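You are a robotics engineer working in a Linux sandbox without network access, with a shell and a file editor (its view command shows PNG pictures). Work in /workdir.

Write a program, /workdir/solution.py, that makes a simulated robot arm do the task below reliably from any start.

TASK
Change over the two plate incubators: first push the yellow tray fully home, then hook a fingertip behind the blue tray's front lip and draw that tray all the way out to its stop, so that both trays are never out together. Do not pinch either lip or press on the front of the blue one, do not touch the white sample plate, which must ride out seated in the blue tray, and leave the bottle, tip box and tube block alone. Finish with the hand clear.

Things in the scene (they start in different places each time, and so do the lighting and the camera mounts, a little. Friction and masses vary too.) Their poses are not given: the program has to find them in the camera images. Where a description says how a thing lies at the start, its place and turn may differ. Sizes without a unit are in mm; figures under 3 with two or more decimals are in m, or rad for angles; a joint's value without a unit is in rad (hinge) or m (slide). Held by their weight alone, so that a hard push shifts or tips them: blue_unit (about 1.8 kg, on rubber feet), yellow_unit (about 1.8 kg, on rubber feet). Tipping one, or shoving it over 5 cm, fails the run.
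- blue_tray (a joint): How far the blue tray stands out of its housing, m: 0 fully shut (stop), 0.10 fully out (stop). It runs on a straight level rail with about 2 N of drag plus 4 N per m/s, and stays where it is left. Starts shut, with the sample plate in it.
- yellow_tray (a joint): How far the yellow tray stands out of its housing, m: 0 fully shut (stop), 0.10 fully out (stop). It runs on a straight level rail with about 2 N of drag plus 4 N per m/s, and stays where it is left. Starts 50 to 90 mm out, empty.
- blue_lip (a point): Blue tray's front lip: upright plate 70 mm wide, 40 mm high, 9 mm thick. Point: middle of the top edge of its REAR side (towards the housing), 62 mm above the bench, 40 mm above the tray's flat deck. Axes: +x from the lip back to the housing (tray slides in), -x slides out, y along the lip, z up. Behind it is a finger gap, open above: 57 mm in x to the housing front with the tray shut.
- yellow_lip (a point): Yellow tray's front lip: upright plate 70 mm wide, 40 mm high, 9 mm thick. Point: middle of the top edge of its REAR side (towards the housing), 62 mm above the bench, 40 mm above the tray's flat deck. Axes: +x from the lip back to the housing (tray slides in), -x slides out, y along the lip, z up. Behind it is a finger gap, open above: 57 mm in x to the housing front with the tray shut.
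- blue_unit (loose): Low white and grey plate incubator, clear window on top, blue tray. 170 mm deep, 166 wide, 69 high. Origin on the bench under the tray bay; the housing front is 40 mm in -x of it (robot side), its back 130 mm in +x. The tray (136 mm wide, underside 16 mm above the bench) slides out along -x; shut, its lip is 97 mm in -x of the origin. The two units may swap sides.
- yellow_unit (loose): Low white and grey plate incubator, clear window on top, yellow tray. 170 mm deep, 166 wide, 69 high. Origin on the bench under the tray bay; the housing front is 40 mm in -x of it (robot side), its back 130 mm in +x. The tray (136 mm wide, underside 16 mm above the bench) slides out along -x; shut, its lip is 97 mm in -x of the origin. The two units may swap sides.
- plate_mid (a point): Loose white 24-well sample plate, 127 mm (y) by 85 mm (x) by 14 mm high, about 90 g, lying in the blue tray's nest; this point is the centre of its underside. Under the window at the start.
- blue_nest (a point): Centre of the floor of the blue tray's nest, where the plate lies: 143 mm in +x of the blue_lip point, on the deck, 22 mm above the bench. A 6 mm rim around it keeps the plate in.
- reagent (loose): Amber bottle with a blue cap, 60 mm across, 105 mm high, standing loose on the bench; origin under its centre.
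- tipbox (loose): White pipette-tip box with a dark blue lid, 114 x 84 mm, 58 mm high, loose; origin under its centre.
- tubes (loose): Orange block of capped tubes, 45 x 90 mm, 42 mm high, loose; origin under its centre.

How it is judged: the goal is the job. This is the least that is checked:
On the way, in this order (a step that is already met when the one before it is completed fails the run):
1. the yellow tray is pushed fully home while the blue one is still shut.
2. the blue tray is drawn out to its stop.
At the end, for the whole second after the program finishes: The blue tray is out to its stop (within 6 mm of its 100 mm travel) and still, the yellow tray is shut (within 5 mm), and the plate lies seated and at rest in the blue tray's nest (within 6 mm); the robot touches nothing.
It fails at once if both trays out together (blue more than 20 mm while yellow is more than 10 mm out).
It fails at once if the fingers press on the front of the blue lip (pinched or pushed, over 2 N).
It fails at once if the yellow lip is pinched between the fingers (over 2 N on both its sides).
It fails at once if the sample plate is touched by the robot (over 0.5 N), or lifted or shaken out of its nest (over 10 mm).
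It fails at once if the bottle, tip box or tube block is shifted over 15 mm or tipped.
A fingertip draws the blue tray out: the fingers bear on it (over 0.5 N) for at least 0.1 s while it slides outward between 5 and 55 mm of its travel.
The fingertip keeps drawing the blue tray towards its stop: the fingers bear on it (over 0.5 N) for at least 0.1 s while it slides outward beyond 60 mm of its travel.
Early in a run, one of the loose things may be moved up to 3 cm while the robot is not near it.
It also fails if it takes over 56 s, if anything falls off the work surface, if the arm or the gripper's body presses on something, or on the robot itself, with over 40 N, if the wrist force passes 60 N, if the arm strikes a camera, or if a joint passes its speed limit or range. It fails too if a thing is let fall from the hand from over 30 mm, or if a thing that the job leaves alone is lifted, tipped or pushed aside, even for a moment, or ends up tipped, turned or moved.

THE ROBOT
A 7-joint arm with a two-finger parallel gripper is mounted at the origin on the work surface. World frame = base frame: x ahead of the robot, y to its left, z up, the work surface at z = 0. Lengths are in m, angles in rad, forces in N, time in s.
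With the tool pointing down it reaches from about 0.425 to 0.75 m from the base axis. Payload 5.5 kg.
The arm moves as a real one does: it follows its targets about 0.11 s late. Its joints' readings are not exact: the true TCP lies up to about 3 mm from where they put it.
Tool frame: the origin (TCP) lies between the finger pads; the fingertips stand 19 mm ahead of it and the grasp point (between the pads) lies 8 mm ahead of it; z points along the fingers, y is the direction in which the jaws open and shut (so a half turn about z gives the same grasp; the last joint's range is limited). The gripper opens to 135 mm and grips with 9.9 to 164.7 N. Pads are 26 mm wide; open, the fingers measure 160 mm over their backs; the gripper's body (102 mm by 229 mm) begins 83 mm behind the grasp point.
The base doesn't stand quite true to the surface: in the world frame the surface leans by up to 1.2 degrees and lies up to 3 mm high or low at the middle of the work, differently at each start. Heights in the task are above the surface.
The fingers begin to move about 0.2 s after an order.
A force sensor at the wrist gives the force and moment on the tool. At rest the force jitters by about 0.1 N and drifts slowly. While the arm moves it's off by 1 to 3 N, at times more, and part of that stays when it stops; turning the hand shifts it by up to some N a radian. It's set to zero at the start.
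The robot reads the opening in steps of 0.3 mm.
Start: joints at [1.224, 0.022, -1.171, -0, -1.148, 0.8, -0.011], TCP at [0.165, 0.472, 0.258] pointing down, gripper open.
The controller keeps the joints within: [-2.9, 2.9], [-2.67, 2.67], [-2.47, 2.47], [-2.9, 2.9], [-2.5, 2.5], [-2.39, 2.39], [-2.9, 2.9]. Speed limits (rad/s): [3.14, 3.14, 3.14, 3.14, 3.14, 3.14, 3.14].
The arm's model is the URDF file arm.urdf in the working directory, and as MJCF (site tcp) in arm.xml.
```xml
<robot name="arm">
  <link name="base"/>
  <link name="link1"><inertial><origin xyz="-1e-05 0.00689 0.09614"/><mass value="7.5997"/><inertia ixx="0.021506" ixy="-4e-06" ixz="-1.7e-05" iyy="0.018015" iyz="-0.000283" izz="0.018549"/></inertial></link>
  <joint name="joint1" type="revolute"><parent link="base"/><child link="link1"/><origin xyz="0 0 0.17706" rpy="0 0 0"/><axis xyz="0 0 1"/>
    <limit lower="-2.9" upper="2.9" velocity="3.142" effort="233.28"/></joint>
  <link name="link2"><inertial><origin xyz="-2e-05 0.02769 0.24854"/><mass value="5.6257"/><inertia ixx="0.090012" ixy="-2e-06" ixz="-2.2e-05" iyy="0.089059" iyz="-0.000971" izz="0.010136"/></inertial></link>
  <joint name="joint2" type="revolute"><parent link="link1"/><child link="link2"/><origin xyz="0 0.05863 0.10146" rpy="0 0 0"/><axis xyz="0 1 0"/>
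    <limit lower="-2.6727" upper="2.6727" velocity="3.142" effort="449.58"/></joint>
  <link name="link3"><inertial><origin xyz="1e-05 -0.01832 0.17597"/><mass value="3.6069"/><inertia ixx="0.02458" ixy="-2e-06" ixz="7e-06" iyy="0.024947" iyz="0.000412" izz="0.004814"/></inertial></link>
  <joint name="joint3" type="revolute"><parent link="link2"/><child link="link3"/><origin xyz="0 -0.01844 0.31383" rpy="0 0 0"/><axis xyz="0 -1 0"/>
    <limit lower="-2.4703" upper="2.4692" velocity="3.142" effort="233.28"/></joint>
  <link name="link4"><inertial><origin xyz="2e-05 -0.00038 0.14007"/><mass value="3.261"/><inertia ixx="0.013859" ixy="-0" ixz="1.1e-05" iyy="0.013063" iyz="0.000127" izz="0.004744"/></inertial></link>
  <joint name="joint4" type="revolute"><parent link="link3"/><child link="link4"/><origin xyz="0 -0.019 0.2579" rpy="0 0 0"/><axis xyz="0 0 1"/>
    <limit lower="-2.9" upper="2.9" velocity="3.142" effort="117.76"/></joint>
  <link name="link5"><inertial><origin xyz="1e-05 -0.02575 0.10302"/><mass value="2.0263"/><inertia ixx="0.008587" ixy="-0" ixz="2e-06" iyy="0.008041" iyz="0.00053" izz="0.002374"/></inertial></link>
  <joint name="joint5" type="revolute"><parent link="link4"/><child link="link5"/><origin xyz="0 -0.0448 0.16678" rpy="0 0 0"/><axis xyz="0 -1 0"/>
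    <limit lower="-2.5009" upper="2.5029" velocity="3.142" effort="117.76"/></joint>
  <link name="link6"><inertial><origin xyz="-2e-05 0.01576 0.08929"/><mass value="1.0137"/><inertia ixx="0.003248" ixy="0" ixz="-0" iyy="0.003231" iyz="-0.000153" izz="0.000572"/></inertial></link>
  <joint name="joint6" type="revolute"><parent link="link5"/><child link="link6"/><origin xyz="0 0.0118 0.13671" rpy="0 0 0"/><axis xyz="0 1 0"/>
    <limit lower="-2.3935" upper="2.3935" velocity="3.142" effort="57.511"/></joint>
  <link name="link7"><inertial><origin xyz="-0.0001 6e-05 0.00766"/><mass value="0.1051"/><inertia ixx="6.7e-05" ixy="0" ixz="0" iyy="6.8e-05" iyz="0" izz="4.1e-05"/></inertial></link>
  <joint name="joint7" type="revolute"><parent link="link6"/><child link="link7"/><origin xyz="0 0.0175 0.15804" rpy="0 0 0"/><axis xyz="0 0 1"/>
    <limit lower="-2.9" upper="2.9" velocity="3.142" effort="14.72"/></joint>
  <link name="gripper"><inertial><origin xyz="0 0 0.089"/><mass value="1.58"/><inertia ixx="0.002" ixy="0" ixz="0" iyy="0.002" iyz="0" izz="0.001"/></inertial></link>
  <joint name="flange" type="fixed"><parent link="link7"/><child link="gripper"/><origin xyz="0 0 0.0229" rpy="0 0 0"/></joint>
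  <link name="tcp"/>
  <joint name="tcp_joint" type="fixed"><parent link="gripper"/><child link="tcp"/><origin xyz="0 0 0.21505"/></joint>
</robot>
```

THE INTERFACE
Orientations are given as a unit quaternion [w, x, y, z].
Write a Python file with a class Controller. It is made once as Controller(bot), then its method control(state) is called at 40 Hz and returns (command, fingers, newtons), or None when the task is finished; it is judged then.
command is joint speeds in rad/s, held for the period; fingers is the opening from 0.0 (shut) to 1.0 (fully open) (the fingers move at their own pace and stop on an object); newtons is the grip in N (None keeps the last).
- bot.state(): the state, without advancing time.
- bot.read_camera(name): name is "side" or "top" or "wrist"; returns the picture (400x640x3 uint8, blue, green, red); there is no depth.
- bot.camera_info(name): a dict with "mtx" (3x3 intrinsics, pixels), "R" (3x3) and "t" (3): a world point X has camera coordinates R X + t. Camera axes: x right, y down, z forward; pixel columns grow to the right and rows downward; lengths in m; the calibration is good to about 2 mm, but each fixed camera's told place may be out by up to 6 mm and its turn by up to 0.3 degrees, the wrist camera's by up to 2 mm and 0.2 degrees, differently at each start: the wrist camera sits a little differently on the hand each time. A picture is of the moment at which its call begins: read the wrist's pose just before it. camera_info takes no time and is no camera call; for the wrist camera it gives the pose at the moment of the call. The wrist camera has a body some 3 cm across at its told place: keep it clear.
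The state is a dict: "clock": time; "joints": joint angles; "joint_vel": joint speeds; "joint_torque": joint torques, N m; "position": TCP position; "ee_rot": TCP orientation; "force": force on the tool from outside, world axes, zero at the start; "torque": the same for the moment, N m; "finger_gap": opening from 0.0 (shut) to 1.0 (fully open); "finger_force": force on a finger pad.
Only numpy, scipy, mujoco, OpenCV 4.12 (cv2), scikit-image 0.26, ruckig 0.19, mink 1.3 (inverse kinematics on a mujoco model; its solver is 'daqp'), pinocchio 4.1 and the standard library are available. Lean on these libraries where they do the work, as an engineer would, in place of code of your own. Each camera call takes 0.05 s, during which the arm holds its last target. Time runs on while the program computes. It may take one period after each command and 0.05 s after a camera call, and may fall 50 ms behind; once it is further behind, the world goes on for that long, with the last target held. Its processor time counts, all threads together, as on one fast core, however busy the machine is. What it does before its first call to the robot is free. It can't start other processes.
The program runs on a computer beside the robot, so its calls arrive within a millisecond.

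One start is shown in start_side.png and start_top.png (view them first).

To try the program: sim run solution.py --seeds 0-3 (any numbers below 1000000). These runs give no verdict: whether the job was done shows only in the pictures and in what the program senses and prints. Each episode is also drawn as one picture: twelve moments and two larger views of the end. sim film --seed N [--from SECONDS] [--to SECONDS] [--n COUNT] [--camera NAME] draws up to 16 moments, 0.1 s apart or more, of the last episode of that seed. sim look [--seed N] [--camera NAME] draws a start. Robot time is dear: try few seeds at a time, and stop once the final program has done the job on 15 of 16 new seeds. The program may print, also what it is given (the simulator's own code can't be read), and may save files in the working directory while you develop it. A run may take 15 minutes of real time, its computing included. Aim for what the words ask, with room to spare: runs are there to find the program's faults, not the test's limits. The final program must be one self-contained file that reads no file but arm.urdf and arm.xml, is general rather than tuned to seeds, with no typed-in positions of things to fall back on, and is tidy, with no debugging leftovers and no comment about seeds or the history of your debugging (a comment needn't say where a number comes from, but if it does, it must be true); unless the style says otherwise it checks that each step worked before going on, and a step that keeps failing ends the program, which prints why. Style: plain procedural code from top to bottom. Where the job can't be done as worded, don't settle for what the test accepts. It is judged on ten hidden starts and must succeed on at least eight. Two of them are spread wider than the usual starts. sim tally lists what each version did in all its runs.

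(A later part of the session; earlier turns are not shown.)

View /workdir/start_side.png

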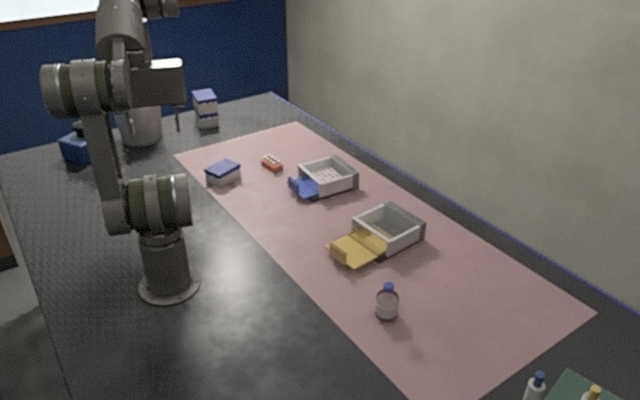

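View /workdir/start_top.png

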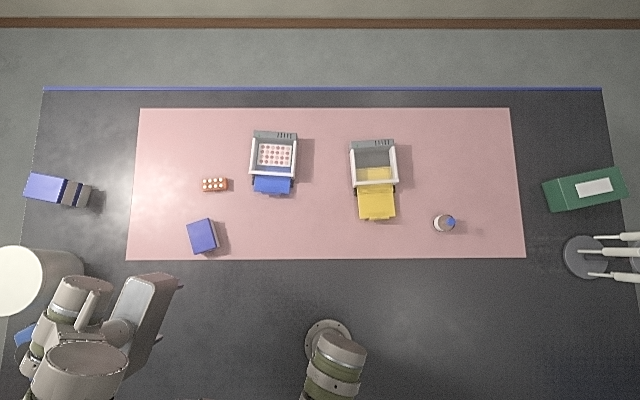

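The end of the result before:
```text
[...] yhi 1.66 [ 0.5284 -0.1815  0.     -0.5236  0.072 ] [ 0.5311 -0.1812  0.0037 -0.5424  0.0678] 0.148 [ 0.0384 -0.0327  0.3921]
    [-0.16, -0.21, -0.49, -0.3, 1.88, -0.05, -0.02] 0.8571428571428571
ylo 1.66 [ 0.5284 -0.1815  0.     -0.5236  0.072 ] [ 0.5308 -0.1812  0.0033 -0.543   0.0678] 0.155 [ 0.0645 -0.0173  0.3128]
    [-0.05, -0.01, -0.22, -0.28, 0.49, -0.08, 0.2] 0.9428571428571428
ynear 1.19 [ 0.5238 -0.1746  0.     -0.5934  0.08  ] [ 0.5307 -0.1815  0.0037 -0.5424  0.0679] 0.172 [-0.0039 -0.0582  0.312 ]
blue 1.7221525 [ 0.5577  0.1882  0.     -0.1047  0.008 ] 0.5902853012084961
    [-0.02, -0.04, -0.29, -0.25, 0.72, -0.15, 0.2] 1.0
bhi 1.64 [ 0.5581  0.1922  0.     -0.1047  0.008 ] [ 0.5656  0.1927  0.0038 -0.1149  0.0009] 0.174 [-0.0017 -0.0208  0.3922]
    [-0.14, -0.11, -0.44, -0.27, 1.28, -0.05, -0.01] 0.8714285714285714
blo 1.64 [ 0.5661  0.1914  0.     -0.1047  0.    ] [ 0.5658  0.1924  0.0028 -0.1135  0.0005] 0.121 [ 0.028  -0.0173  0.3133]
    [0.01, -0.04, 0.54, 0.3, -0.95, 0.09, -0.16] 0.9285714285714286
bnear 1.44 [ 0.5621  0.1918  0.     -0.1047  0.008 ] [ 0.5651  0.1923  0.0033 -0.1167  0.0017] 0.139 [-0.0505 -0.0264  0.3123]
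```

```bash
cd /workdir; cat > solution.py <<'E'
"""Change over two plate incubators: push the yellow tray home, then draw the blue one out.

The top camera finds each tray roughly and the wrist camera measures it. The shut
fingers, pointing down, push on the front of the yellow lip and pull on the back of the
blue one; the wrist force tells when a tray meets its stop, and a new picture checks it.

A tray pose is [x, y, z, yaw, opening]: the point on the bench under the middle of the
lip's rear side, the heading of the tray's +x axis (towards the housing) and how far the
tray stands out. A hand pose is [x, y, z, yaw] of the TCP, with the fingers pointing down
and the wrist camera on the -x side. Units are m, rad, N and s.
"""
from types import SimpleNamespace

import cv2
import mink
import mujoco
import numpy as np
import ruckig
from scipy.optimize import least_squares

# Incubator, in the tray's frame.
TRAVEL = 0.100
FINGER_GAP = 0.057
LIP_THICKNESS = 0.009
DECK_TOP, DECK_UNDERSIDE, DECK_HALF_WIDTH = 0.022, 0.016, 0.068
BAR_TOP, BAR_UNDERSIDE = 0.069, 0.062  # the white bar across the housing's front
PLATE_FRONT, RIM_TOP = 0.1005, 0.028

# Hand. Heights are those of the TCP above the bench.
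FINGER_HALF_WIDTH = 0.013
FINGERTIP = 0.019
WORK_HEIGHT = 0.040 + FINGERTIP
HOVER_HEIGHT = 0.085 + FINGERTIP
LOOK_HEIGHT = 0.170
MAX_REACH = 0.76
CLEARANCE = 0.012  # between fingers and lip on the way down and up
GRIP = 15.0

# Motion.
PERIOD = 0.025
TRANSIT_SPEED, NEAR_SPEED, SLIDE_SPEED, CREEP_SPEED = 0.35, 0.12, 0.04, 0.004
MAX_JOINT_SPEED = 2.0
CREEP_ZONE = 0.006  # the hand creeps this far either side of where a stop should be
STOP_FORCE = 4.0
BUMP_FORCE = 9.0

# Checks.
TOLERANCE = 0.003
MIN_MATCH = 0.9
MIN_EDGE_SHARE = 0.7
ATTEMPTS = 3


class StepFailed(Exception):
    """The job cannot go on."""


# ---------------------------------------------------------------- vision

def to_world(frame, points):
    """Take points from the frame [x, y, z, yaw, ...] to the world."""
    c, s = np.cos(frame[3]), np.sin(frame[3])
    return np.asarray(points) @ np.array([[c, s, 0], [-s, c, 0], [0, 0, 1]]) + frame[:3]


def to_frame(frame, points):
    """Take points from the world to the frame [x, y, z, yaw, ...]."""
    return to_world([0, 0, 0, -frame[3]], np.asarray(points) - frame[:3])


def camera_position(camera):
    return -camera["R"].T @ camera["t"]


def project(camera, points):
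    rays = (points @ camera["R"].T + camera["t"]) @ camera["mtx"].T
    return rays[..., :2] / rays[..., 2:]


def sample(picture, pixels):
    return cv2.remap(picture, pixels.astype(np.float32), None, cv2.INTER_LINEAR)


def tint(image, colour):
    """How blue or how yellow each pixel is, in grey levels."""
    b, g, r = cv2.split(image.astype(np.float32))
    return b - np.maximum(r, g) if colour == "blue" else np.minimum(r, g) - b


def search_tray(image, camera, colour, centre, radius, yaws):
    """Find a coloured deck with a white housing behind it; return (match, rough pose).

    For each yaw the picture is laid flat on a grid around `centre`, and rectangles of
    the incubator's plan are scored at every grid point. A perfect match scores 2.
    """
    brightness = image.max(axis=2).astype(np.float32)
    saturation = (brightness - image.min(axis=2)) / (brightness + 20)
    coloured = np.clip((tint(image, colour) / (brightness + 20) - 0.05) / 0.12, 0, 1)
    white = np.clip((0.16 - saturation) / 0.08, 0, 1) * np.clip((brightness - 60) / 40, 0, 1)

    cell = 0.004
    ahead, behind, aside = 8, 68, 26  # cells that the plan covers around the lip
    n = int(radius / cell)
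    xs = (np.arange(-n - ahead, n + behind) + 0.5) * cell
    ys = (np.arange(-n - aside, n + aside) + 0.5) * cell
    grid = np.stack(np.meshgrid(xs, ys, [0.0], indexing="ij"), axis=-1)[:, :, 0]

    def flat_sums(picture, frame, height):
        pixels = project(camera, to_world(frame, grid + [0, 0, height]))
        return cv2.integral(sample(picture, pixels), sdepth=cv2.CV_32F)

    def box(sums, x0, x1, y0, y1):
        i0, i1 = (ahead + round(x / cell) for x in (x0, x1))
        j0, j1 = (aside + round(y / cell) for y in (y0, y1))
        a, b, c, d = (sums[i:i + 2 * n + 1, j:j + 2 * n + 1] for i in (i0, i1) for j in (j0, j1))
        return (a - b - c + d) / ((i1 - i0) * (j1 - j0))

    def box_pair(sums, x0, x1, y0, y1):
        return (box(sums, x0, x1, y0, y1) + box(sums, x0, x1, -y1, -y0)) / 2

    best_match, best_pose = -np.inf, None
    for yaw in yaws:
        frame = [*centre, 0.0, yaw]
        deck = flat_sums(coloured, frame, DECK_TOP)
        roof = flat_sums(white, frame, BAR_TOP)
        deck_match = (box(deck, 0, 0.044, -DECK_HALF_WIDTH, DECK_HALF_WIDTH)
                      - box_pair(deck, -0.020, 0, 0.044, DECK_HALF_WIDTH)
                      - box_pair(deck, 0, 0.044, DECK_HALF_WIDTH, 0.088))
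        for opening in np.arange(0, TRAVEL, 2 * cell):
            bar = FINGER_GAP + opening
            housing_match = (box(roof, bar, bar + 0.012, -0.080, 0.080)
                             - box(roof, bar - 0.016, bar - 0.004, -0.060, 0.060)
                             + box_pair(roof, bar, bar + 0.100, 0.068, 0.084)
                             - box_pair(roof, bar, bar + 0.100, 0.088, 0.100))
            match = deck_match + housing_match / 2
            i, j = np.unravel_index(np.argmax(match), match.shape)
            if match[i, j] > best_match:
                lip = to_world(frame, [(i - n) * cell, (j - n) * cell, 0])
                best_match, best_pose = match[i, j], np.r_[lip, yaw, opening]
    return best_match, best_pose


def tray_outline(opening, eye, with_bar):
    """Points where the deck's colour ends as seen from `eye`, and their outward normals."""
    front_z = DECK_TOP if eye[0] > 0 else DECK_UNDERSIDE
    bar = FINGER_GAP + opening
    bar_z = BAR_TOP if eye[0] > bar else BAR_UNDERSIDE
    edges = []
    for side in (-1, 1):
        y = side * DECK_HALF_WIDTH
        edges.append(([0.004, y, DECK_TOP], [0.040, y, DECK_TOP], [0, side, 0]))
        edges.append(([0, side * 0.048, front_z], [0, side * 0.065, front_z], [-1, 0, 0]))
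        if with_bar:
            edges.append(([bar, side * 0.005, bar_z], [bar, side * 0.050, bar_z], [1, 0, 0]))
    points = np.vstack([np.linspace(start, end, 10) for start, end, _ in edges])
    return points, np.repeat([normal for _, _, normal in edges], 10, axis=0)


def find_edges(tinted, camera, pose, points, normals, span):
    """Seek the steepest fall in tint within `span` pixels across each outline point.

    Returns the pixels found, the directions searched and which of them were clear edges.
    """
    pixels = project(camera, to_world(pose, points))
    along = project(camera, to_world(pose, points + 0.001 * np.cross(normals, [0, 0, 1]))) - pixels
    across = along[:, ::-1] * [1, -1] / np.linalg.norm(along, axis=1, keepdims=True)
    steps = np.arange(-span - 1, span + 1.1, 0.25)
    profiles = sample(tinted, pixels[:, None] + steps[:, None] * across[:, None])
    fall = profiles[:, :-8] - profiles[:, 8:]
    offsets = steps[4:-4][fall.argmax(axis=1)]
    return pixels + offsets[:, None] * across, across, fall.max(axis=1) > 8


def fit_tray(image, camera, colour, pose, with_bar):
    """Refine a rough pose on the deck's edges; return (share of edges that fit, pose).

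    The opening is measured only `with_bar`.
    """
    tinted = cv2.GaussianBlur(tint(image, colour), (0, 0), 0.8)
    for span in (10, 5, 3):
        eye = to_frame(pose, camera_position(camera))
        points, normals = tray_outline(pose[4], eye, with_bar)
        found, across, clear = find_edges(tinted, camera, pose, points, normals, span)
        if clear.mean() < MIN_EDGE_SHARE:
            return clear.mean(), pose

        def misfit(trial):
            outline = to_world(trial, tray_outline(trial[4], eye, with_bar)[0])
            return np.sum((project(camera, outline) - found) * across, axis=1)[clear]

        fit = least_squares(misfit, pose, loss="soft_l1", f_scale=0.5, max_nfev=30,
                            x_scale=[0.001, 0.001, 0.002, 0.01, 0.001])
        pose = fit.x
    return np.sum(np.abs(fit.fun) < 1.0) / len(points), pose


def plate_is_seated(image, camera, tray):
    """Whether the blue deck gives way to the plate right at the nest's front rim."""
    points = np.linspace([PLATE_FRONT, -0.055, RIM_TOP], [PLATE_FRONT, 0.055, RIM_TOP], 20)
    normals = np.tile([1, 0, 0], (len(points), 1))
    tinted = cv2.GaussianBlur(tint(image, "blue"), (0, 0), 0.8)
    found, _, clear = find_edges(tinted, camera, tray, points, normals, span=12)
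    off = np.linalg.norm(found - project(camera, to_world(tray, points)), axis=1)
    return np.mean(clear & (off < 4.0)) >= MIN_EDGE_SHARE


# ---------------------------------------------------------------- motion

def make_arm(bot):
    """Set up the inverse kinematics and the hand's commanded pose."""
    model = mujoco.MjModel.from_xml_path("arm.xml")
    config = mink.Configuration(model, bot.state()["joints"])
    posture = mink.PostureTask(model, cost=np.array([0, 1, 1, 1, 1, 1, 0]) * 2e-3)
    posture.set_target_from_configuration(config)
    speed_limits = {model.joint(i).name: MAX_JOINT_SPEED for i in range(model.njnt)}
    tcp = config.get_transform_frame_to_world("tcp", "site")
    tool_x = tcp.rotation().as_matrix()[:, 0]
    hand = np.r_[tcp.translation(), np.arctan2(-tool_x[1], -tool_x[0])]
    return SimpleNamespace(
        bot=bot, config=config, posture=posture, hand=hand,
        task=mink.FrameTask("tcp", "site", position_cost=1.0, orientation_cost=0.5),
        limits=[mink.ConfigurationLimit(model), mink.VelocityLimit(model, speed_limits)],
        camera_offset=to_frame(hand, camera_position(bot.camera_info("wrist"))))


def command_hand(arm, hand):
    """The command that takes the arm's target to the given hand pose in one period."""
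    rotation = mink.SO3.from_rpy_radians(0, np.pi, hand[3])
    arm.task.set_target(mink.SE3.from_rotation_and_translation(rotation, hand[:3]))
    speeds = mink.solve_ik(arm.config, [arm.task, arm.posture], PERIOD, "daqp",
                           damping=1e-5, limits=arm.limits)
    arm.config.integrate_inplace(speeds, PERIOD)
    arm.hand = hand
    return speeds, 0.0, GRIP


def settle(arm, seconds=0.3):
    for _ in range(round(seconds / PERIOD)):
        yield command_hand(arm, arm.hand)


def move(arm, goal, speed, max_force=np.inf):
    """Move the hand in a straight line; return True if it stopped on resistance.

    Resistance is the rise, since the move began, of the force against the motion.
    """
    start, step = arm.hand, goal - arm.hand
    distance = np.linalg.norm(step[:3])
    length = max(distance, 0.3 * abs(step[3]), 1e-6)
    direction = step[:3] / max(distance, 1e-6)
    request = ruckig.InputParameter(1)
    request.target_position = [length]
    request.max_velocity, request.max_acceleration, request.max_jerk = [speed], [0.8], [6.0]
    profile = ruckig.Trajectory(1)
    ruckig.Ruckig(1).calculate(request, profile)

    rest_force = arm.bot.state()["force"]
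    for time in np.arange(PERIOD, profile.duration + PERIOD, PERIOD):
        done = profile.at_time(min(time, profile.duration))[0][0] / length
        yield command_hand(arm, start + done * step)
        if (rest_force - arm.bot.state()["force"]) @ direction > max_force:
            return True
    return False


def hand_at(tray, x, height):
    """The hand pose on the tray's centre line, `x` behind the lip's rear side."""
    return np.r_[to_world(tray, [x, 0, height]), tray[3]]


def viewpoint(arm, tray):
    """The hand pose that puts the wrist camera over the front of the deck."""
    camera_x = 0.025 + tray[4] / 4
    tcp = to_world(tray, [camera_x - arm.camera_offset[0], -arm.camera_offset[1], LOOK_HEIGHT])
    tcp[:2] *= min(1.0, MAX_REACH / np.linalg.norm(tcp[:2]))
    return np.r_[tcp, tray[3]]


def stroke(arm, tray, contact_x, travel):
    """Lower the fingers beside the lip, slide the tray to its stop and lift them away.

    `contact_x` is where the TCP is when the fingers touch the lip and `travel` is how far
    the stop lies from there, both along the tray's x. Returns True if the stop was felt.
    """
    sense = np.sign(contact_x) * -1
    entry_x = contact_x - sense * CLEARANCE
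    stop_x = contact_x + travel
    yield from move(arm, hand_at(tray, entry_x, LOOK_HEIGHT), TRANSIT_SPEED)
    yield from move(arm, hand_at(tray, entry_x, HOVER_HEIGHT), NEAR_SPEED)
    yield from settle(arm)
    felt_stop = False
    if (yield from move(arm, hand_at(tray, entry_x, WORK_HEIGHT), SLIDE_SPEED, BUMP_FORCE)):
        print("The fingers met something on the way down.")
    else:
        yield from settle(arm)
        near_stop = hand_at(tray, stop_x - sense * CREEP_ZONE, WORK_HEIGHT)
        past_stop = hand_at(tray, stop_x + sense * CREEP_ZONE, WORK_HEIGHT)
        if (yield from move(arm, near_stop, SLIDE_SPEED, BUMP_FORCE)):
            print("The tray resisted before its stop.")
        else:
            yield from settle(arm)
            felt_stop = yield from move(arm, past_stop, CREEP_SPEED, STOP_FORCE)
        release_x = to_frame(tray, arm.hand[:3])[0] - sense * CLEARANCE
        yield from move(arm, hand_at(tray, release_x, WORK_HEIGHT), SLIDE_SPEED)
        yield from settle(arm, 0.15)
    yield from move(arm, hand_at(tray, to_frame(tray, arm.hand[:3])[0], LOOK_HEIGHT), NEAR_SPEED)
    return felt_stop


# ---------------------------------------------------------------- the job

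def take_picture(bot, name):
    camera = bot.camera_info(name)
    return bot.read_camera(name), camera


def survey(bot, colour):
    """A tray's rough pose, from the top camera, anywhere within the arm's reach ahead."""
    for _ in range(ATTEMPTS):
        match, tray = search_tray(*take_picture(bot, "top"), colour, (0.55, 0.0), 0.40,
                                  np.radians(np.arange(-60, 61, 6)))
        if match >= MIN_MATCH:
            return tray
    raise StepFailed(f"the top camera cannot find the {colour} tray")


def measure(arm, colour, tray, with_bar=True):
    """Look at a tray from above where it is thought to be and return its exact pose."""
    for _ in range(ATTEMPTS + 1):
        yield from move(arm, viewpoint(arm, tray), TRANSIT_SPEED)
        yield from settle(arm, 0.4)
        image, camera = take_picture(arm.bot, "wrist")
        match, rough = search_tray(image, camera, colour, tray[:2], 0.10,
                                   tray[3] + np.radians(np.arange(-20, 21, 4)))
        if match < MIN_MATCH / 2:
            continue
        share, fitted = fit_tray(image, camera, colour, rough, with_bar)
        if share < MIN_EDGE_SHARE or abs(fitted[2]) > 0.02:
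            tray = rough
            continue
        well_placed = np.linalg.norm(fitted[:2] - tray[:2]) < 0.02 and abs(fitted[3] - tray[3]) < 0.1
        tray = fitted
        if well_placed:
            return tray
    raise StepFailed(f"the wrist camera cannot measure the {colour} tray")


def slid_to(tray, opening):
    """The pose that the tray has at another opening."""
    return np.r_[to_world(tray, [tray[4] - opening, 0, 0]), tray[3], opening]


def push_yellow_home(arm, tray):
    tray = yield from measure(arm, "yellow", tray)
    for _ in range(ATTEMPTS):
        yield from stroke(arm, tray, -LIP_THICKNESS - FINGER_HALF_WIDTH, tray[4])
        tray = yield from measure(arm, "yellow", slid_to(tray, 0.0))
        if tray[4] < TOLERANCE:
            print(f"The yellow tray is home (measured {1000 * tray[4]:.1f} mm out).")
            return
    raise StepFailed(f"the yellow tray still stands {1000 * tray[4]:.0f} mm out")


def draw_blue_out(arm, tray):
    tray = yield from measure(arm, "blue", tray)
    shut = slid_to(tray, 0.0)
    for _ in range(ATTEMPTS):
        felt_stop = yield from stroke(arm, tray, FINGER_HALF_WIDTH, tray[4] - TRAVEL)
        # With the white plate under it the bar has no clear edge, so the opening is
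        # taken from how far the lip has come.
        tray = yield from measure(arm, "blue", slid_to(tray, TRAVEL), with_bar=False)
        tray[4] = -to_frame(shut, tray[:3])[0]
        if felt_stop and tray[4] > TRAVEL - TOLERANCE:
            print(f"The blue tray is at its stop (measured {1000 * tray[4]:.1f} mm out).")
            return tray
    raise StepFailed(f"the blue tray was not found at its stop ({1000 * tray[4]:.0f} mm out)")


def change_over(bot):
    """The whole job, as a generator of commands."""
    arm = make_arm(bot)
    try:
        yellow = survey(bot, "yellow")
        blue = survey(bot, "blue")
        yield from push_yellow_home(arm, yellow)
        blue = yield from draw_blue_out(arm, blue)
        if not plate_is_seated(*take_picture(bot, "wrist"), blue):
            raise StepFailed("the sample plate is not seen seated in its nest")
        print("Done: the plate is seated and the hand is clear.")
    except StepFailed as reason:
        print(f"Stopped: {reason}.")


class Controller:
    def __init__(self, bot):
        self.commands = change_over(bot)

    def control(self, state):
        return next(self.commands, None)
E
cat > off.py <<'E'
import pickle,glob,time,numpy as np,cv2
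from solution import *
np.set_printoptions(precision=4,suppress=True,linewidth=150)
for f in sorted(glob.glob('d/p_*')):
    o=pickle.load(open(f,'rb'))
    for c in ('yellow','blue'):
        s,p=search_tray(o[0][3],o[0][2],c,(.55,0),.40,np.radians(np.arange(-60,61,6)));print(c,s,p)
        for a in o:
            if a[0][0]==c[0] and a[1]=='wrist':
                s,q=search_tray(a[3],a[2],c,p[:2],.1,p[3]+np.radians(np.arange(-20,21,4)));print(a[0],s,*fit_tray(a[3],a[2],c,q,True),*fit_tray(a[3],a[2],c,q,False))
cam=o[0][2];I=[]
for i in [*range(1,9),*range(10,50)]:
    im=cv2.imread(f'pics/look_{i}.png');v=im.copy();r=[]
    for c in ('yellow','blue'):
        s,p=search_tray(im,cam,c,(.55,0),.40,np.radians(np.arange(-60,61,6)));r+=[s,np.hypot(*p[:2]),p[3],p[4]]
        cv2.polylines(v,[project(cam,to_world(p,[[0,-.068,.022],[0,.068,.022],[.057+p[4],.068,.06],[.057+p[4],-.068,.06]])).round().astype(np.int32)],True,(0,0,255))
    print(i,np.array(r));I.append(v[90:290,150:500])
cv2.imwrite('m.png',np.vstack([np.hstack(I[6*k:6*k+6]) for k in range(8)]))
class B:
    def state(s): return o[0][4]
    def camera_info(s,n): return o[2][2]
arm=make_arm(B());print(arm.hand)
for g in ([.5,-.35,.17,-.7],[.3,0,.06,.7],[.76,0,.17,0],[.55,.5,.17,.8],[.35,-.1,.06,-.7],[.3,.1,.17,0]):
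    t=time.time();V=[c[0] for c in move(arm,np.array(g),.35)];n=len(V);t=time.time()-t;list(settle(arm))
    print(g,n*.025,round(t/n,4),np.abs(V).max(),arm.config.q,arm.config.get_transform_frame_to_world('tcp','site').translation()-g[:3])
E
python3 off.py
```

View /workdir/m.png

```text
yellow 1.1518435 [ 0.3917  0.2539  0.     -0.1047  0.08  ]
yhi 1.6933165 1.0 [ 0.4012  0.2642 -0.0003 -0.1193  0.0676] 1.0 [ 0.4012  0.2644 -0.0008 -0.1189  0.072 ]
ylo 1.6976051 1.0 [ 0.4013  0.2643 -0.001  -0.1191  0.0676] 1.0 [ 0.4013  0.2643 -0.0015 -0.1171  0.072 ]
ynear 1.502017 0.95 [ 0.4009  0.2638 -0.001  -0.1222  0.0693] 1.0 [ 0.4009  0.2638 -0.0013 -0.122   0.072 ]
blue 1.6850636 [ 0.5497 -0.1665  0.      0.4189  0.008 ]
bhi 1.639027 1.0 [ 0.559  -0.1606  0.0021  0.4286 -0.0004] 1.0 [ 0.5589 -0.1605  0.0016  0.4276  0.008 ]
blo 1.6484692 1.0 [ 0.559  -0.1605  0.0003  0.4291 -0.0005] 1.0 [ 0.5589 -0.1605  0.0005  0.4279  0.    ]
bnear 1.5422981 1.0 [ 0.559  -0.1607  0.0004  0.4279  0.0002] 1.0 [ 0.5591 -0.1607  0.0003  0.428   0.008 ]
yellow 1.1226712 [ 0.516  -0.179   0.     -0.5236  0.08  ]
yhi 1.6580687 1.0 [ 0.5309 -0.1811  0.004  -0.5425  0.0679] 1.0 [ 0.5309 -0.1811  0.0041 -0.5419  0.072 ]
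ylo 1.6577201 1.0 [ 0.5306 -0.181   0.0035 -0.5428  0.068 ] 1.0 [ 0.5306 -0.1812  0.0039 -0.5431  0.072 ]
ynear 1.1880044 0.9333333333333333 [ 0.5304 -0.1814  0.0041 -0.5404  0.068 ] 0.65 [ 0.5238 -0.1746  0.     -0.5934  0.08  ]
blue 1.7221646 [ 0.5577  0.1882  0.     -0.1047  0.008 ]
bhi 1.6340122 1.0 [ 0.5652  0.1926  0.0046 -0.1156  0.0011] 1.0 [ 0.5652  0.1927  0.0043 -0.1176  0.008 ]
blo 1.6369536 1.0 [ 0.5655  0.1925  0.003  -0.1136  0.0008] 1.0 [ 0.5655  0.1924  0.003  -0.114   0.    ]
bnear 1.4569612 1.0 [ 0.5654  0.1922  0.0036 -0.1165  0.0013] 1.0 [ 0.5655  0.1922  0.0034 -0.1149  0.008 ]
1 [1.2073 0.5456 0.     0.088  1.6538 0.5919 0.3142 0.016 ]
2 [1.2444 0.5474 0.1047 0.088  1.6158 0.5707 0.     0.008 ]
3 [ 1.098   0.4857 -0.1047  0.08    1.6735  0.5969  0.4189  0.008 ]
4 [ 1.1227  0.5461 -0.5236  0.08    1.7222  0.5886 -0.1047  0.008 ]
5 [1.0334 0.5574 0.     0.088  1.5615 0.5486 0.     0.008 ]
6 [1.0544 0.5965 0.3142 0.096  1.7386 0.5664 0.2094 0.008 ]
7 [ 1.0852  0.5089 -0.2094  0.08    1.5874  0.506  -0.2094  0.008 ]
8 [ 1.1541  0.4894 -0.2094  0.072   1.6748  0.5427 -0.1047  0.008 ]
10 [ 1.2585  0.5291 -0.2094  0.088   1.6205  0.6484  0.      0.008 ]
11 [ 1.2132  0.4777 -0.6283  0.096   1.6606  0.604  -0.6283  0.008 ]
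12 [ 1.0612  0.5094 -0.2094  0.08    1.704   0.5291  0.      0.008 ]
13 [ 1.0809  0.5984 -0.3142  0.072   1.5943  0.5864  0.1047  0.008 ]
14 [1.1196 0.5431 0.3142 0.096  1.6393 0.5618 0.4189 0.016 ]
15 [ 1.2223  0.5163 -0.4189  0.088   1.6324  0.6517 -0.5236  0.008 ]
16 [1.1564 0.4589 0.4189 0.08   1.5461 0.5205 0.1047 0.016 ]
17 [1.1804 0.49   0.2094 0.072  1.5813 0.6476 0.1047 0.008 ]
18 [ 1.1104  0.5097 -0.1047  0.096   1.6244  0.6361 -0.3142  0.008 ]
19 [ 1.151   0.5039  0.2094  0.08    1.693   0.5224 -0.1047  0.008 ]
20 [ 1.1634  0.4948  0.1047  0.08    1.6455  0.5504 -0.2094  0.008 ]
21 [ 1.0837  0.4738 -0.5236  0.096   1.6699  0.6316 -0.5236  0.008 ]
22 [1.1969 0.4558 0.4189 0.088  1.5154 0.5297 0.4189 0.016 ]
23 [ 1.1561  0.5567  0.2094  0.072   1.6806  0.5896 -0.3142  0.008 ]
24 [ 1.0171  0.5346 -0.3142  0.096   1.7252  0.5662 -0.2094  0.008 ]
25 [ 1.2762  0.479  -0.1047  0.08    1.7049  0.543   0.2094  0.008 ]
26 [ 1.1326  0.44   -0.1047  0.096   1.677   0.5629  0.      0.008 ]
27 [ 1.2527  0.4723 -0.2094  0.096   1.7301  0.5561 -0.3142  0.008 ]
28 [ 1.1919  0.4756  0.733   0.096   1.677   0.6015 -0.4189  0.008 ]
29 [ 1.0256  0.4725 -0.4189  0.096   1.6447  0.5249 -0.1047  0.008 ]
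30 [ 1.0479  0.5191 -0.6283  0.096   1.704   0.5334 -0.1047  0.008 ]
31 [ 1.2095  0.5943 -0.6283  0.096   1.7273  0.6145 -0.2094  0.008 ]
32 [ 1.0735  0.4973  0.      0.096   1.6966  0.6195 -0.4189  0.008 ]
33 [0.9507 0.5503 0.2094 0.072  1.5633 0.6028 0.     0.008 ]
34 [1.3236 0.4981 0.     0.096  1.7325 0.5007 0.1047 0.008 ]
35 [0.9829 0.4375 0.4189 0.096  1.413  0.6257 0.3142 0.016 ]
36 [ 1.2352  0.4861 -0.1047  0.096   1.6084  0.5063  0.2094  0.008 ]
37 [ 1.0644  0.5656 -0.6283  0.072   1.5892  0.5495  0.3142  0.016 ]
38 [ 1.257   0.5228 -0.4189  0.096   1.6832  0.6073  0.      0.008 ]
39 [ 1.1861  0.6814 -0.4189  0.      1.69    0.5872 -0.2094  0.008 ]
40 [ 1.1245  0.5197 -0.3142  0.096   1.7657  0.6058 -0.4189  0.008 ]
41 [ 1.0337  0.5623 -0.2094  0.08    1.7252  0.6673  0.6283  0.008 ]
42 [1.2694 0.4633 0.     0.096  1.6286 0.6173 0.     0.008 ]
43 [ 1.061   0.4632 -0.2094  0.08    1.5921  0.579   0.2094  0.016 ]
44 [1.0716 0.5448 0.1047 0.096  1.63   0.554  0.6283 0.008 ]
45 [1.0875 0.5444 0.3142 0.096  1.6641 0.582  0.     0.008 ]
46 [ 1.2022  0.5323 -0.1047  0.096   1.5601  0.5945  0.1047  0.008 ]
47 [ 1.1122  0.5585 -0.1047  0.088   1.5895  0.6207 -0.733   0.008 ]
48 [ 1.1701  0.4793 -0.4189  0.088   1.5788  0.6012  0.5236  0.016 ]
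49 [ 1.1276  0.5173 -0.1047  0.088   1.6314  0.5286 -0.1047  0.008 ]
[0.1646 0.4718 0.257  1.235 ]
[0.5, -0.35, 0.17, -0.7] 3.125 0.0005 1.05378360099663 [-0.62    0.3147 -1.0539  0.     -0.9829  0.79    0.08  ] [-0.  0. -0.]
[0.3, 0, 0.06, 0.7] 1.7750000000000001 0.0005 0.9772250633345406 [-0.019  -0.5671 -2.0399 -0.     -1.3262  0.3426 -0.719 ] [0. 0. 0.]
[0.76, 0, 0.17, 0] 1.925 0.0005 1.372534567202086 [-0.0075  0.7952 -0.4967  0.     -0.6468  1.2028 -0.0075] [-0. -0. -0.]
[0.55, 0.5, 0.17, 0.8] 2.125 0.0004 0.4995340750987435 [ 0.7302  0.7324 -0.5712  0.     -0.7057  1.1323 -0.0698] [-0. -0. -0.]
[0.35, -0.1, 0.06, -0.7] 2.4250000000000003 0.0004 1.1069054289814324 [-0.2939 -0.3623 -1.9072 -0.     -1.2169  0.3798  0.4061] [ 0. -0.  0.]
[0.3, 0.1, 0.17, 0] 1.25 0.0004 0.9410213665681318 [ 0.3038 -0.5177 -1.7695 -0.     -1.367   0.5229  0.3038] [0. 0. 0.]
```

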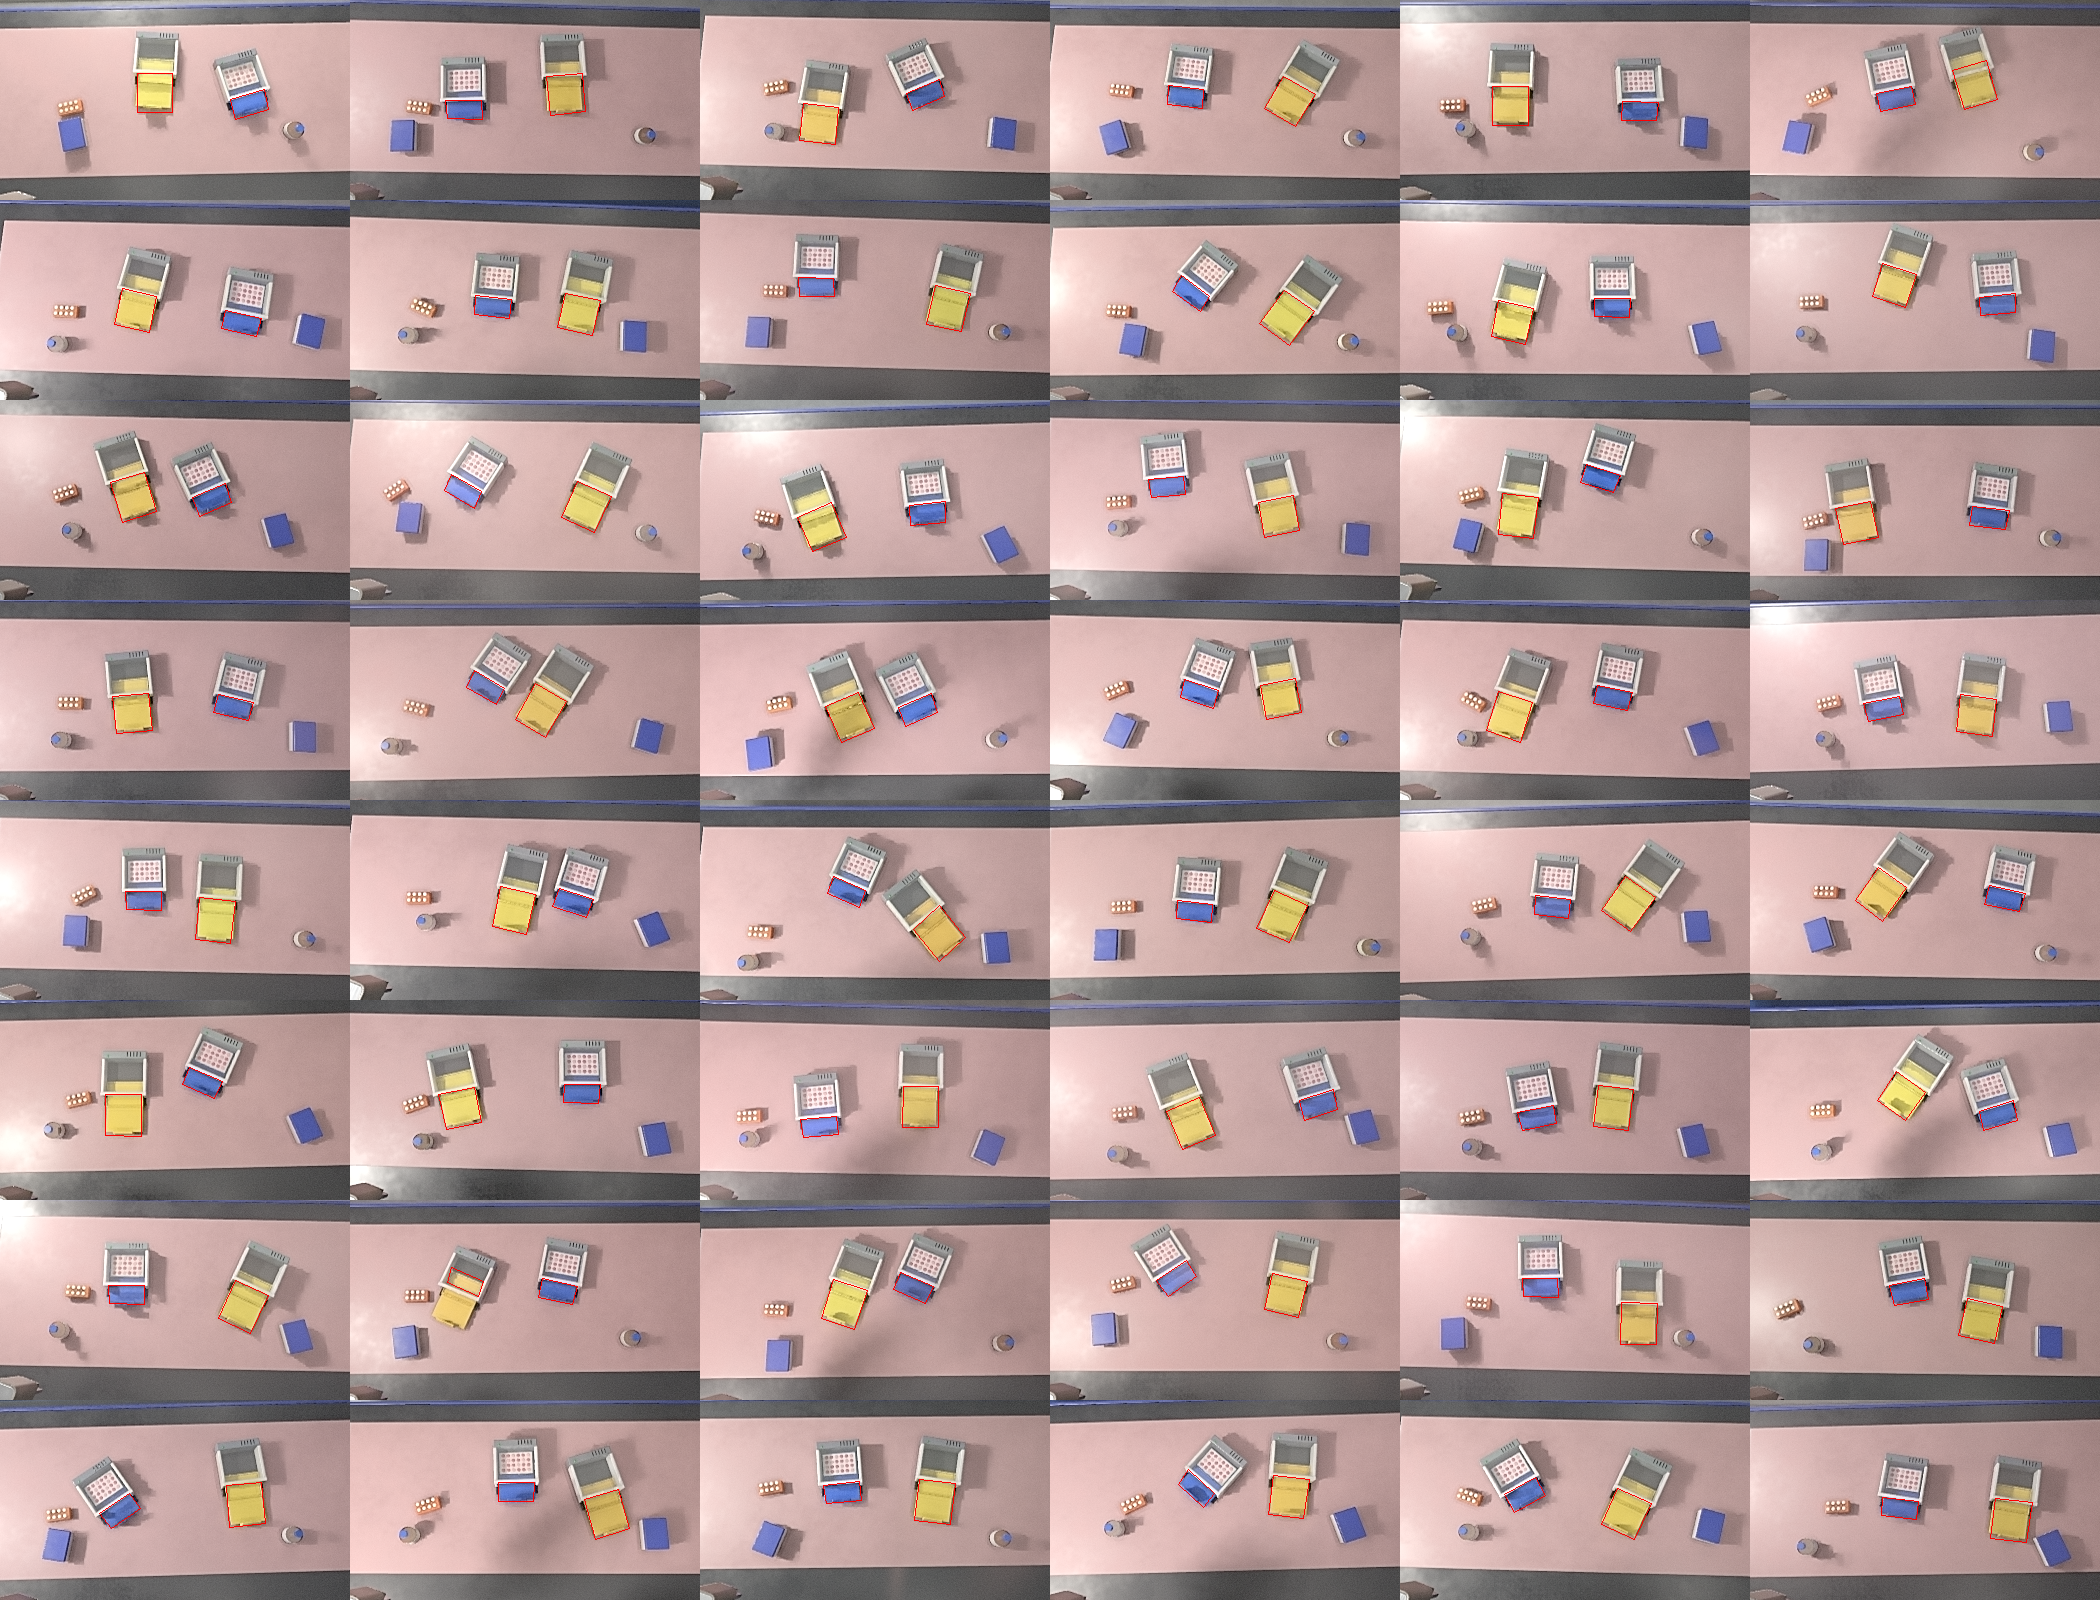

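```bash
cd /workdir; python3 - <<'E'
s=open('solution.py').read()
s=s.replace("ahead, behind, aside = 8, 68, 26","ahead, behind, aside = 14, 68, 26")
s=s.replace("""                      - box_pair(deck, -0.020, 0, 0.044, DECK_HALF_WIDTH)
                      - box_pair(deck, 0, 0.044, DECK_HALF_WIDTH, 0.088))""","""                      - box_pair(deck, 0, 0.044, DECK_HALF_WIDTH, 0.092)
                      - box_pair(deck, -0.020, 0, 0.044, DECK_HALF_WIDTH) / 2
                      - box(deck, -0.056, -0.024, -0.052, 0.052))""")
s=s.replace("""    coloured = np.clip((tint(image, colour) / (brightness + 20) - 0.05) / 0.12, 0, 1)
    white = np.clip((0.16 - saturation) / 0.08, 0, 1)""","""    coloured = np.clip((tint(image, colour) / (brightness + 20) - 0.06) / 0.16, 0, 1)
    white = np.clip((0.18 - saturation) / 0.08, 0, 1)""")
open('solution.py','w').write(s)
E
cat > off2.py <<'E'
import pickle,glob,time,numpy as np,cv2
from solution import *
np.set_printoptions(precision=3,suppress=True,linewidth=150)
o=pickle.load(open(sorted(glob.glob('d/p_*'))[1],'rb'));cam=o[0][2];R=[]
for i in [*range(1,9),*range(10,50)]:
    im=cv2.imread(f'pics/look_{i}.png');r=[]
    for c in ('yellow','blue'):
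        Y=np.radians(np.arange(-60,61,6));s,p=search_tray(im,cam,c,(.55,0),.40,Y)
        v=im.copy();cv2.fillPoly(v,[project(cam,to_world(p,[[-.02,-.09,.022],[-.02,.09,.022],[.26+p[4],.1,.06],[.26+p[4],-.1,.06]])).round().astype(np.int32)],(150,150,190))
        r+=[s,search_tray(v,cam,c,(.55,0),.40,Y)[0],np.hypot(*p[:2]),p[4]]
    R.append(r)
R=np.array(R);print(R.min(0),R.max(0),R[37],sep='\n')
E
python3 off2.py
cat > dbg.py <<'E'
import numpy as np,pickle,solution as S
np.set_printoptions(precision=4,suppress=True,linewidth=150)
E
cat > mk.sh <<'E'
cp solution.py dev.py; cat >> dev.py <<'X'

import pickle
np.set_printoptions(precision=4,suppress=True,linewidth=150)
LOG=[];PICS=[];BOT=[]
_tp,_ft,_st,_ch=take_picture,fit_tray,search_tray,command_hand
def take_picture(b,n):
    r=_tp(b,n);PICS.append((n,*r));return r
def fit_tray(*a):
    r=_ft(*a);print('  fit',round(BOT[0].state()['clock'],1),a[2],round(r[0],2),r[1]);return r
def search_tray(*a):
    r=_st(*a);print('  search',a[2],round(float(r[0]),2),r[1]);return r
def command_hand(arm,h):
    s=arm.bot.state();LOG.append(np.r_[s['clock'],h,s['position'],s['force'],s['finger_gap']]);return _ch(arm,h)
class Controller:
    def __init__(self,bot): BOT.append(bot);self.c=change_over(bot)
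    def control(self,s):
        r=next(self.c,None)
        if r is None:
            n='d/r_%d.pkl'%(int(PICS[0][1].sum())%100000);print(n);pickle.dump((np.array(LOG),PICS),open(n,'wb'))
        return r
X
E
rm dbg.py; sh mk.sh; sim run dev.py --seeds 3,28,39
```

```text
[1.07  0.646 0.444 0.064 1.383 0.842 0.506 0.   ]
[1.392 0.911 0.599 0.096 1.709 1.111 0.671 0.016]
[1.218 0.911 0.59  0.072 1.696 0.884 0.587 0.008]
seed 3: ran (40.33 s, 0.28 s of it while the program computed)
  peaks (forces smoothed over 0.04 s; joint_speed as a share of its limit): {'wrist_N': 8.54, 'joint_speed': 0.34}
  printed:
      search yellow 1.26 [ 0.3917  0.2539  0.     -0.1047  0.08  ]
      search blue 1.63 [ 0.5534 -0.1649  0.      0.4189  0.008 ]
      search yellow 1.58 [ 0.3965  0.2615  0.     -0.1047  0.072 ]
      fit 2.7 yellow 0.97 [ 0.401   0.2644 -0.0013 -0.1213  0.0689]
      search yellow 1.63 [ 0.4615  0.257   0.     -0.1213  0.008 ]
      fit 13.4 yellow 1.0 [ 0.4677  0.2567  0.0001 -0.1199 -0.0005]
    The yellow tray is home (measured -0.5 mm out).
      search blue 1.58 [ 0.5607 -0.1616  0.      0.4189  0.    ]
      fit 15.5 blue 1.0 [ 0.5586 -0.1607  0.0006  0.4275 -0.0005]
      search blue 1.39 [ 0.4635 -0.204   0.      0.4275  0.096 ]
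      fit 28.5 blue 1.0 [ 0.463  -0.2056 -0.0016  0.4276  0.096 ]
      search blue 1.39 [ 0.4603 -0.2068  0.      0.4276  0.04  ]
      fit 39.0 blue 1.0 [ 0.4631 -0.2054 -0.0014  0.426   0.04  ]
    The blue tray is at its stop (measured 104.9 mm out).
    Done: the plate is seated and the hand is clear.
    d/r_94639.pkl
seed 28: ran (29.89 s, 0.24 s of it while the program computed)
  peaks (forces smoothed over 0.04 s; joint_speed as a share of its limit): {'wrist_N': 6.65, 'joint_speed': 0.5}
  printed:
      search yellow 1.25 [ 0.4094 -0.2504  0.      0.733   0.096 ]
      search blue 1.6 [ 0.5891  0.1665  0.     -0.4189  0.008 ]
      search yellow 1.55 [ 0.4101 -0.2448  0.      0.6632  0.088 ]
      fit 3.4 yellow 1.0 [ 0.4116 -0.2429  0.0005  0.6587  0.0839]
      search yellow 1.55 [ 0.4717 -0.1964  0.      0.6587  0.008 ]
      fit 15.1 yellow 1.0 [ 0.476  -0.1917  0.0014  0.6595  0.0003]
    The yellow tray is home (measured 0.3 mm out).
      search blue 1.59 [ 0.5948  0.1596  0.     -0.4189  0.    ]
      fit 17.0 blue 1.0 [ 0.5943  0.1608  0.006  -0.4099 -0.0001]
      search blue 1.42 [ 0.5025  0.2007  0.     -0.4099  0.096 ]
      fit 28.5 blue 1.0 [ 0.5018  0.2011  0.0061 -0.4085  0.096 ]
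    The blue tray is at its stop (measured 100.7 mm out).
    Done: the plate is seated and the hand is clear.
    d/r_56535.pkl
seed 39: ran (28.85 s, 0.28 s of it while the program computed)
  peaks (forces smoothed over 0.04 s; joint_speed as a share of its limit): {'wrist_N': 8.78, 'joint_speed': 0.23}
  printed:
      search yellow 1.22 [ 0.484   0.314   0.     -0.4189  0.072 ]
      search blue 1.71 [ 0.5722 -0.107   0.     -0.2094  0.008 ]
      search yellow 1.55 [ 0.4856  0.3176  0.     -0.4189  0.064 ]
      fit 2.8 yellow 1.0 [ 0.4895  0.3155  0.0055 -0.4114  0.06  ]
      search yellow 1.54 [ 0.5371  0.2947  0.     -0.4114  0.008 ]
      fit 13.7 yellow 1.0 [ 0.5435  0.2921  0.0058 -0.4106 -0.0002]
    The yellow tray is home (measured -0.2 mm out).
      search blue 1.56 [ 0.5731 -0.1031  0.     -0.2094  0.008 ]
      fit 15.8 blue 1.0 [ 0.5784 -0.1043  0.0027 -0.2015 -0.0004]
      search blue 1.4 [ 0.48   -0.0842  0.     -0.2015  0.096 ]
      fit 27.5 blue 1.0 [ 0.48   -0.0843  0.0015 -0.2015  0.096 ]
    The blue tray is at its stop (measured 100.0 mm out).
    Done: the plate is seated and the hand is clear.
    d/r_1233.pkl
seed 3 drawn, picture: /workdir/pics/film_6_3.png
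seed 28 drawn, picture: /workdir/pics/film_6_28.png
seed 39 drawn, picture: /workdir/pics/film_6_39.png
3 run
```

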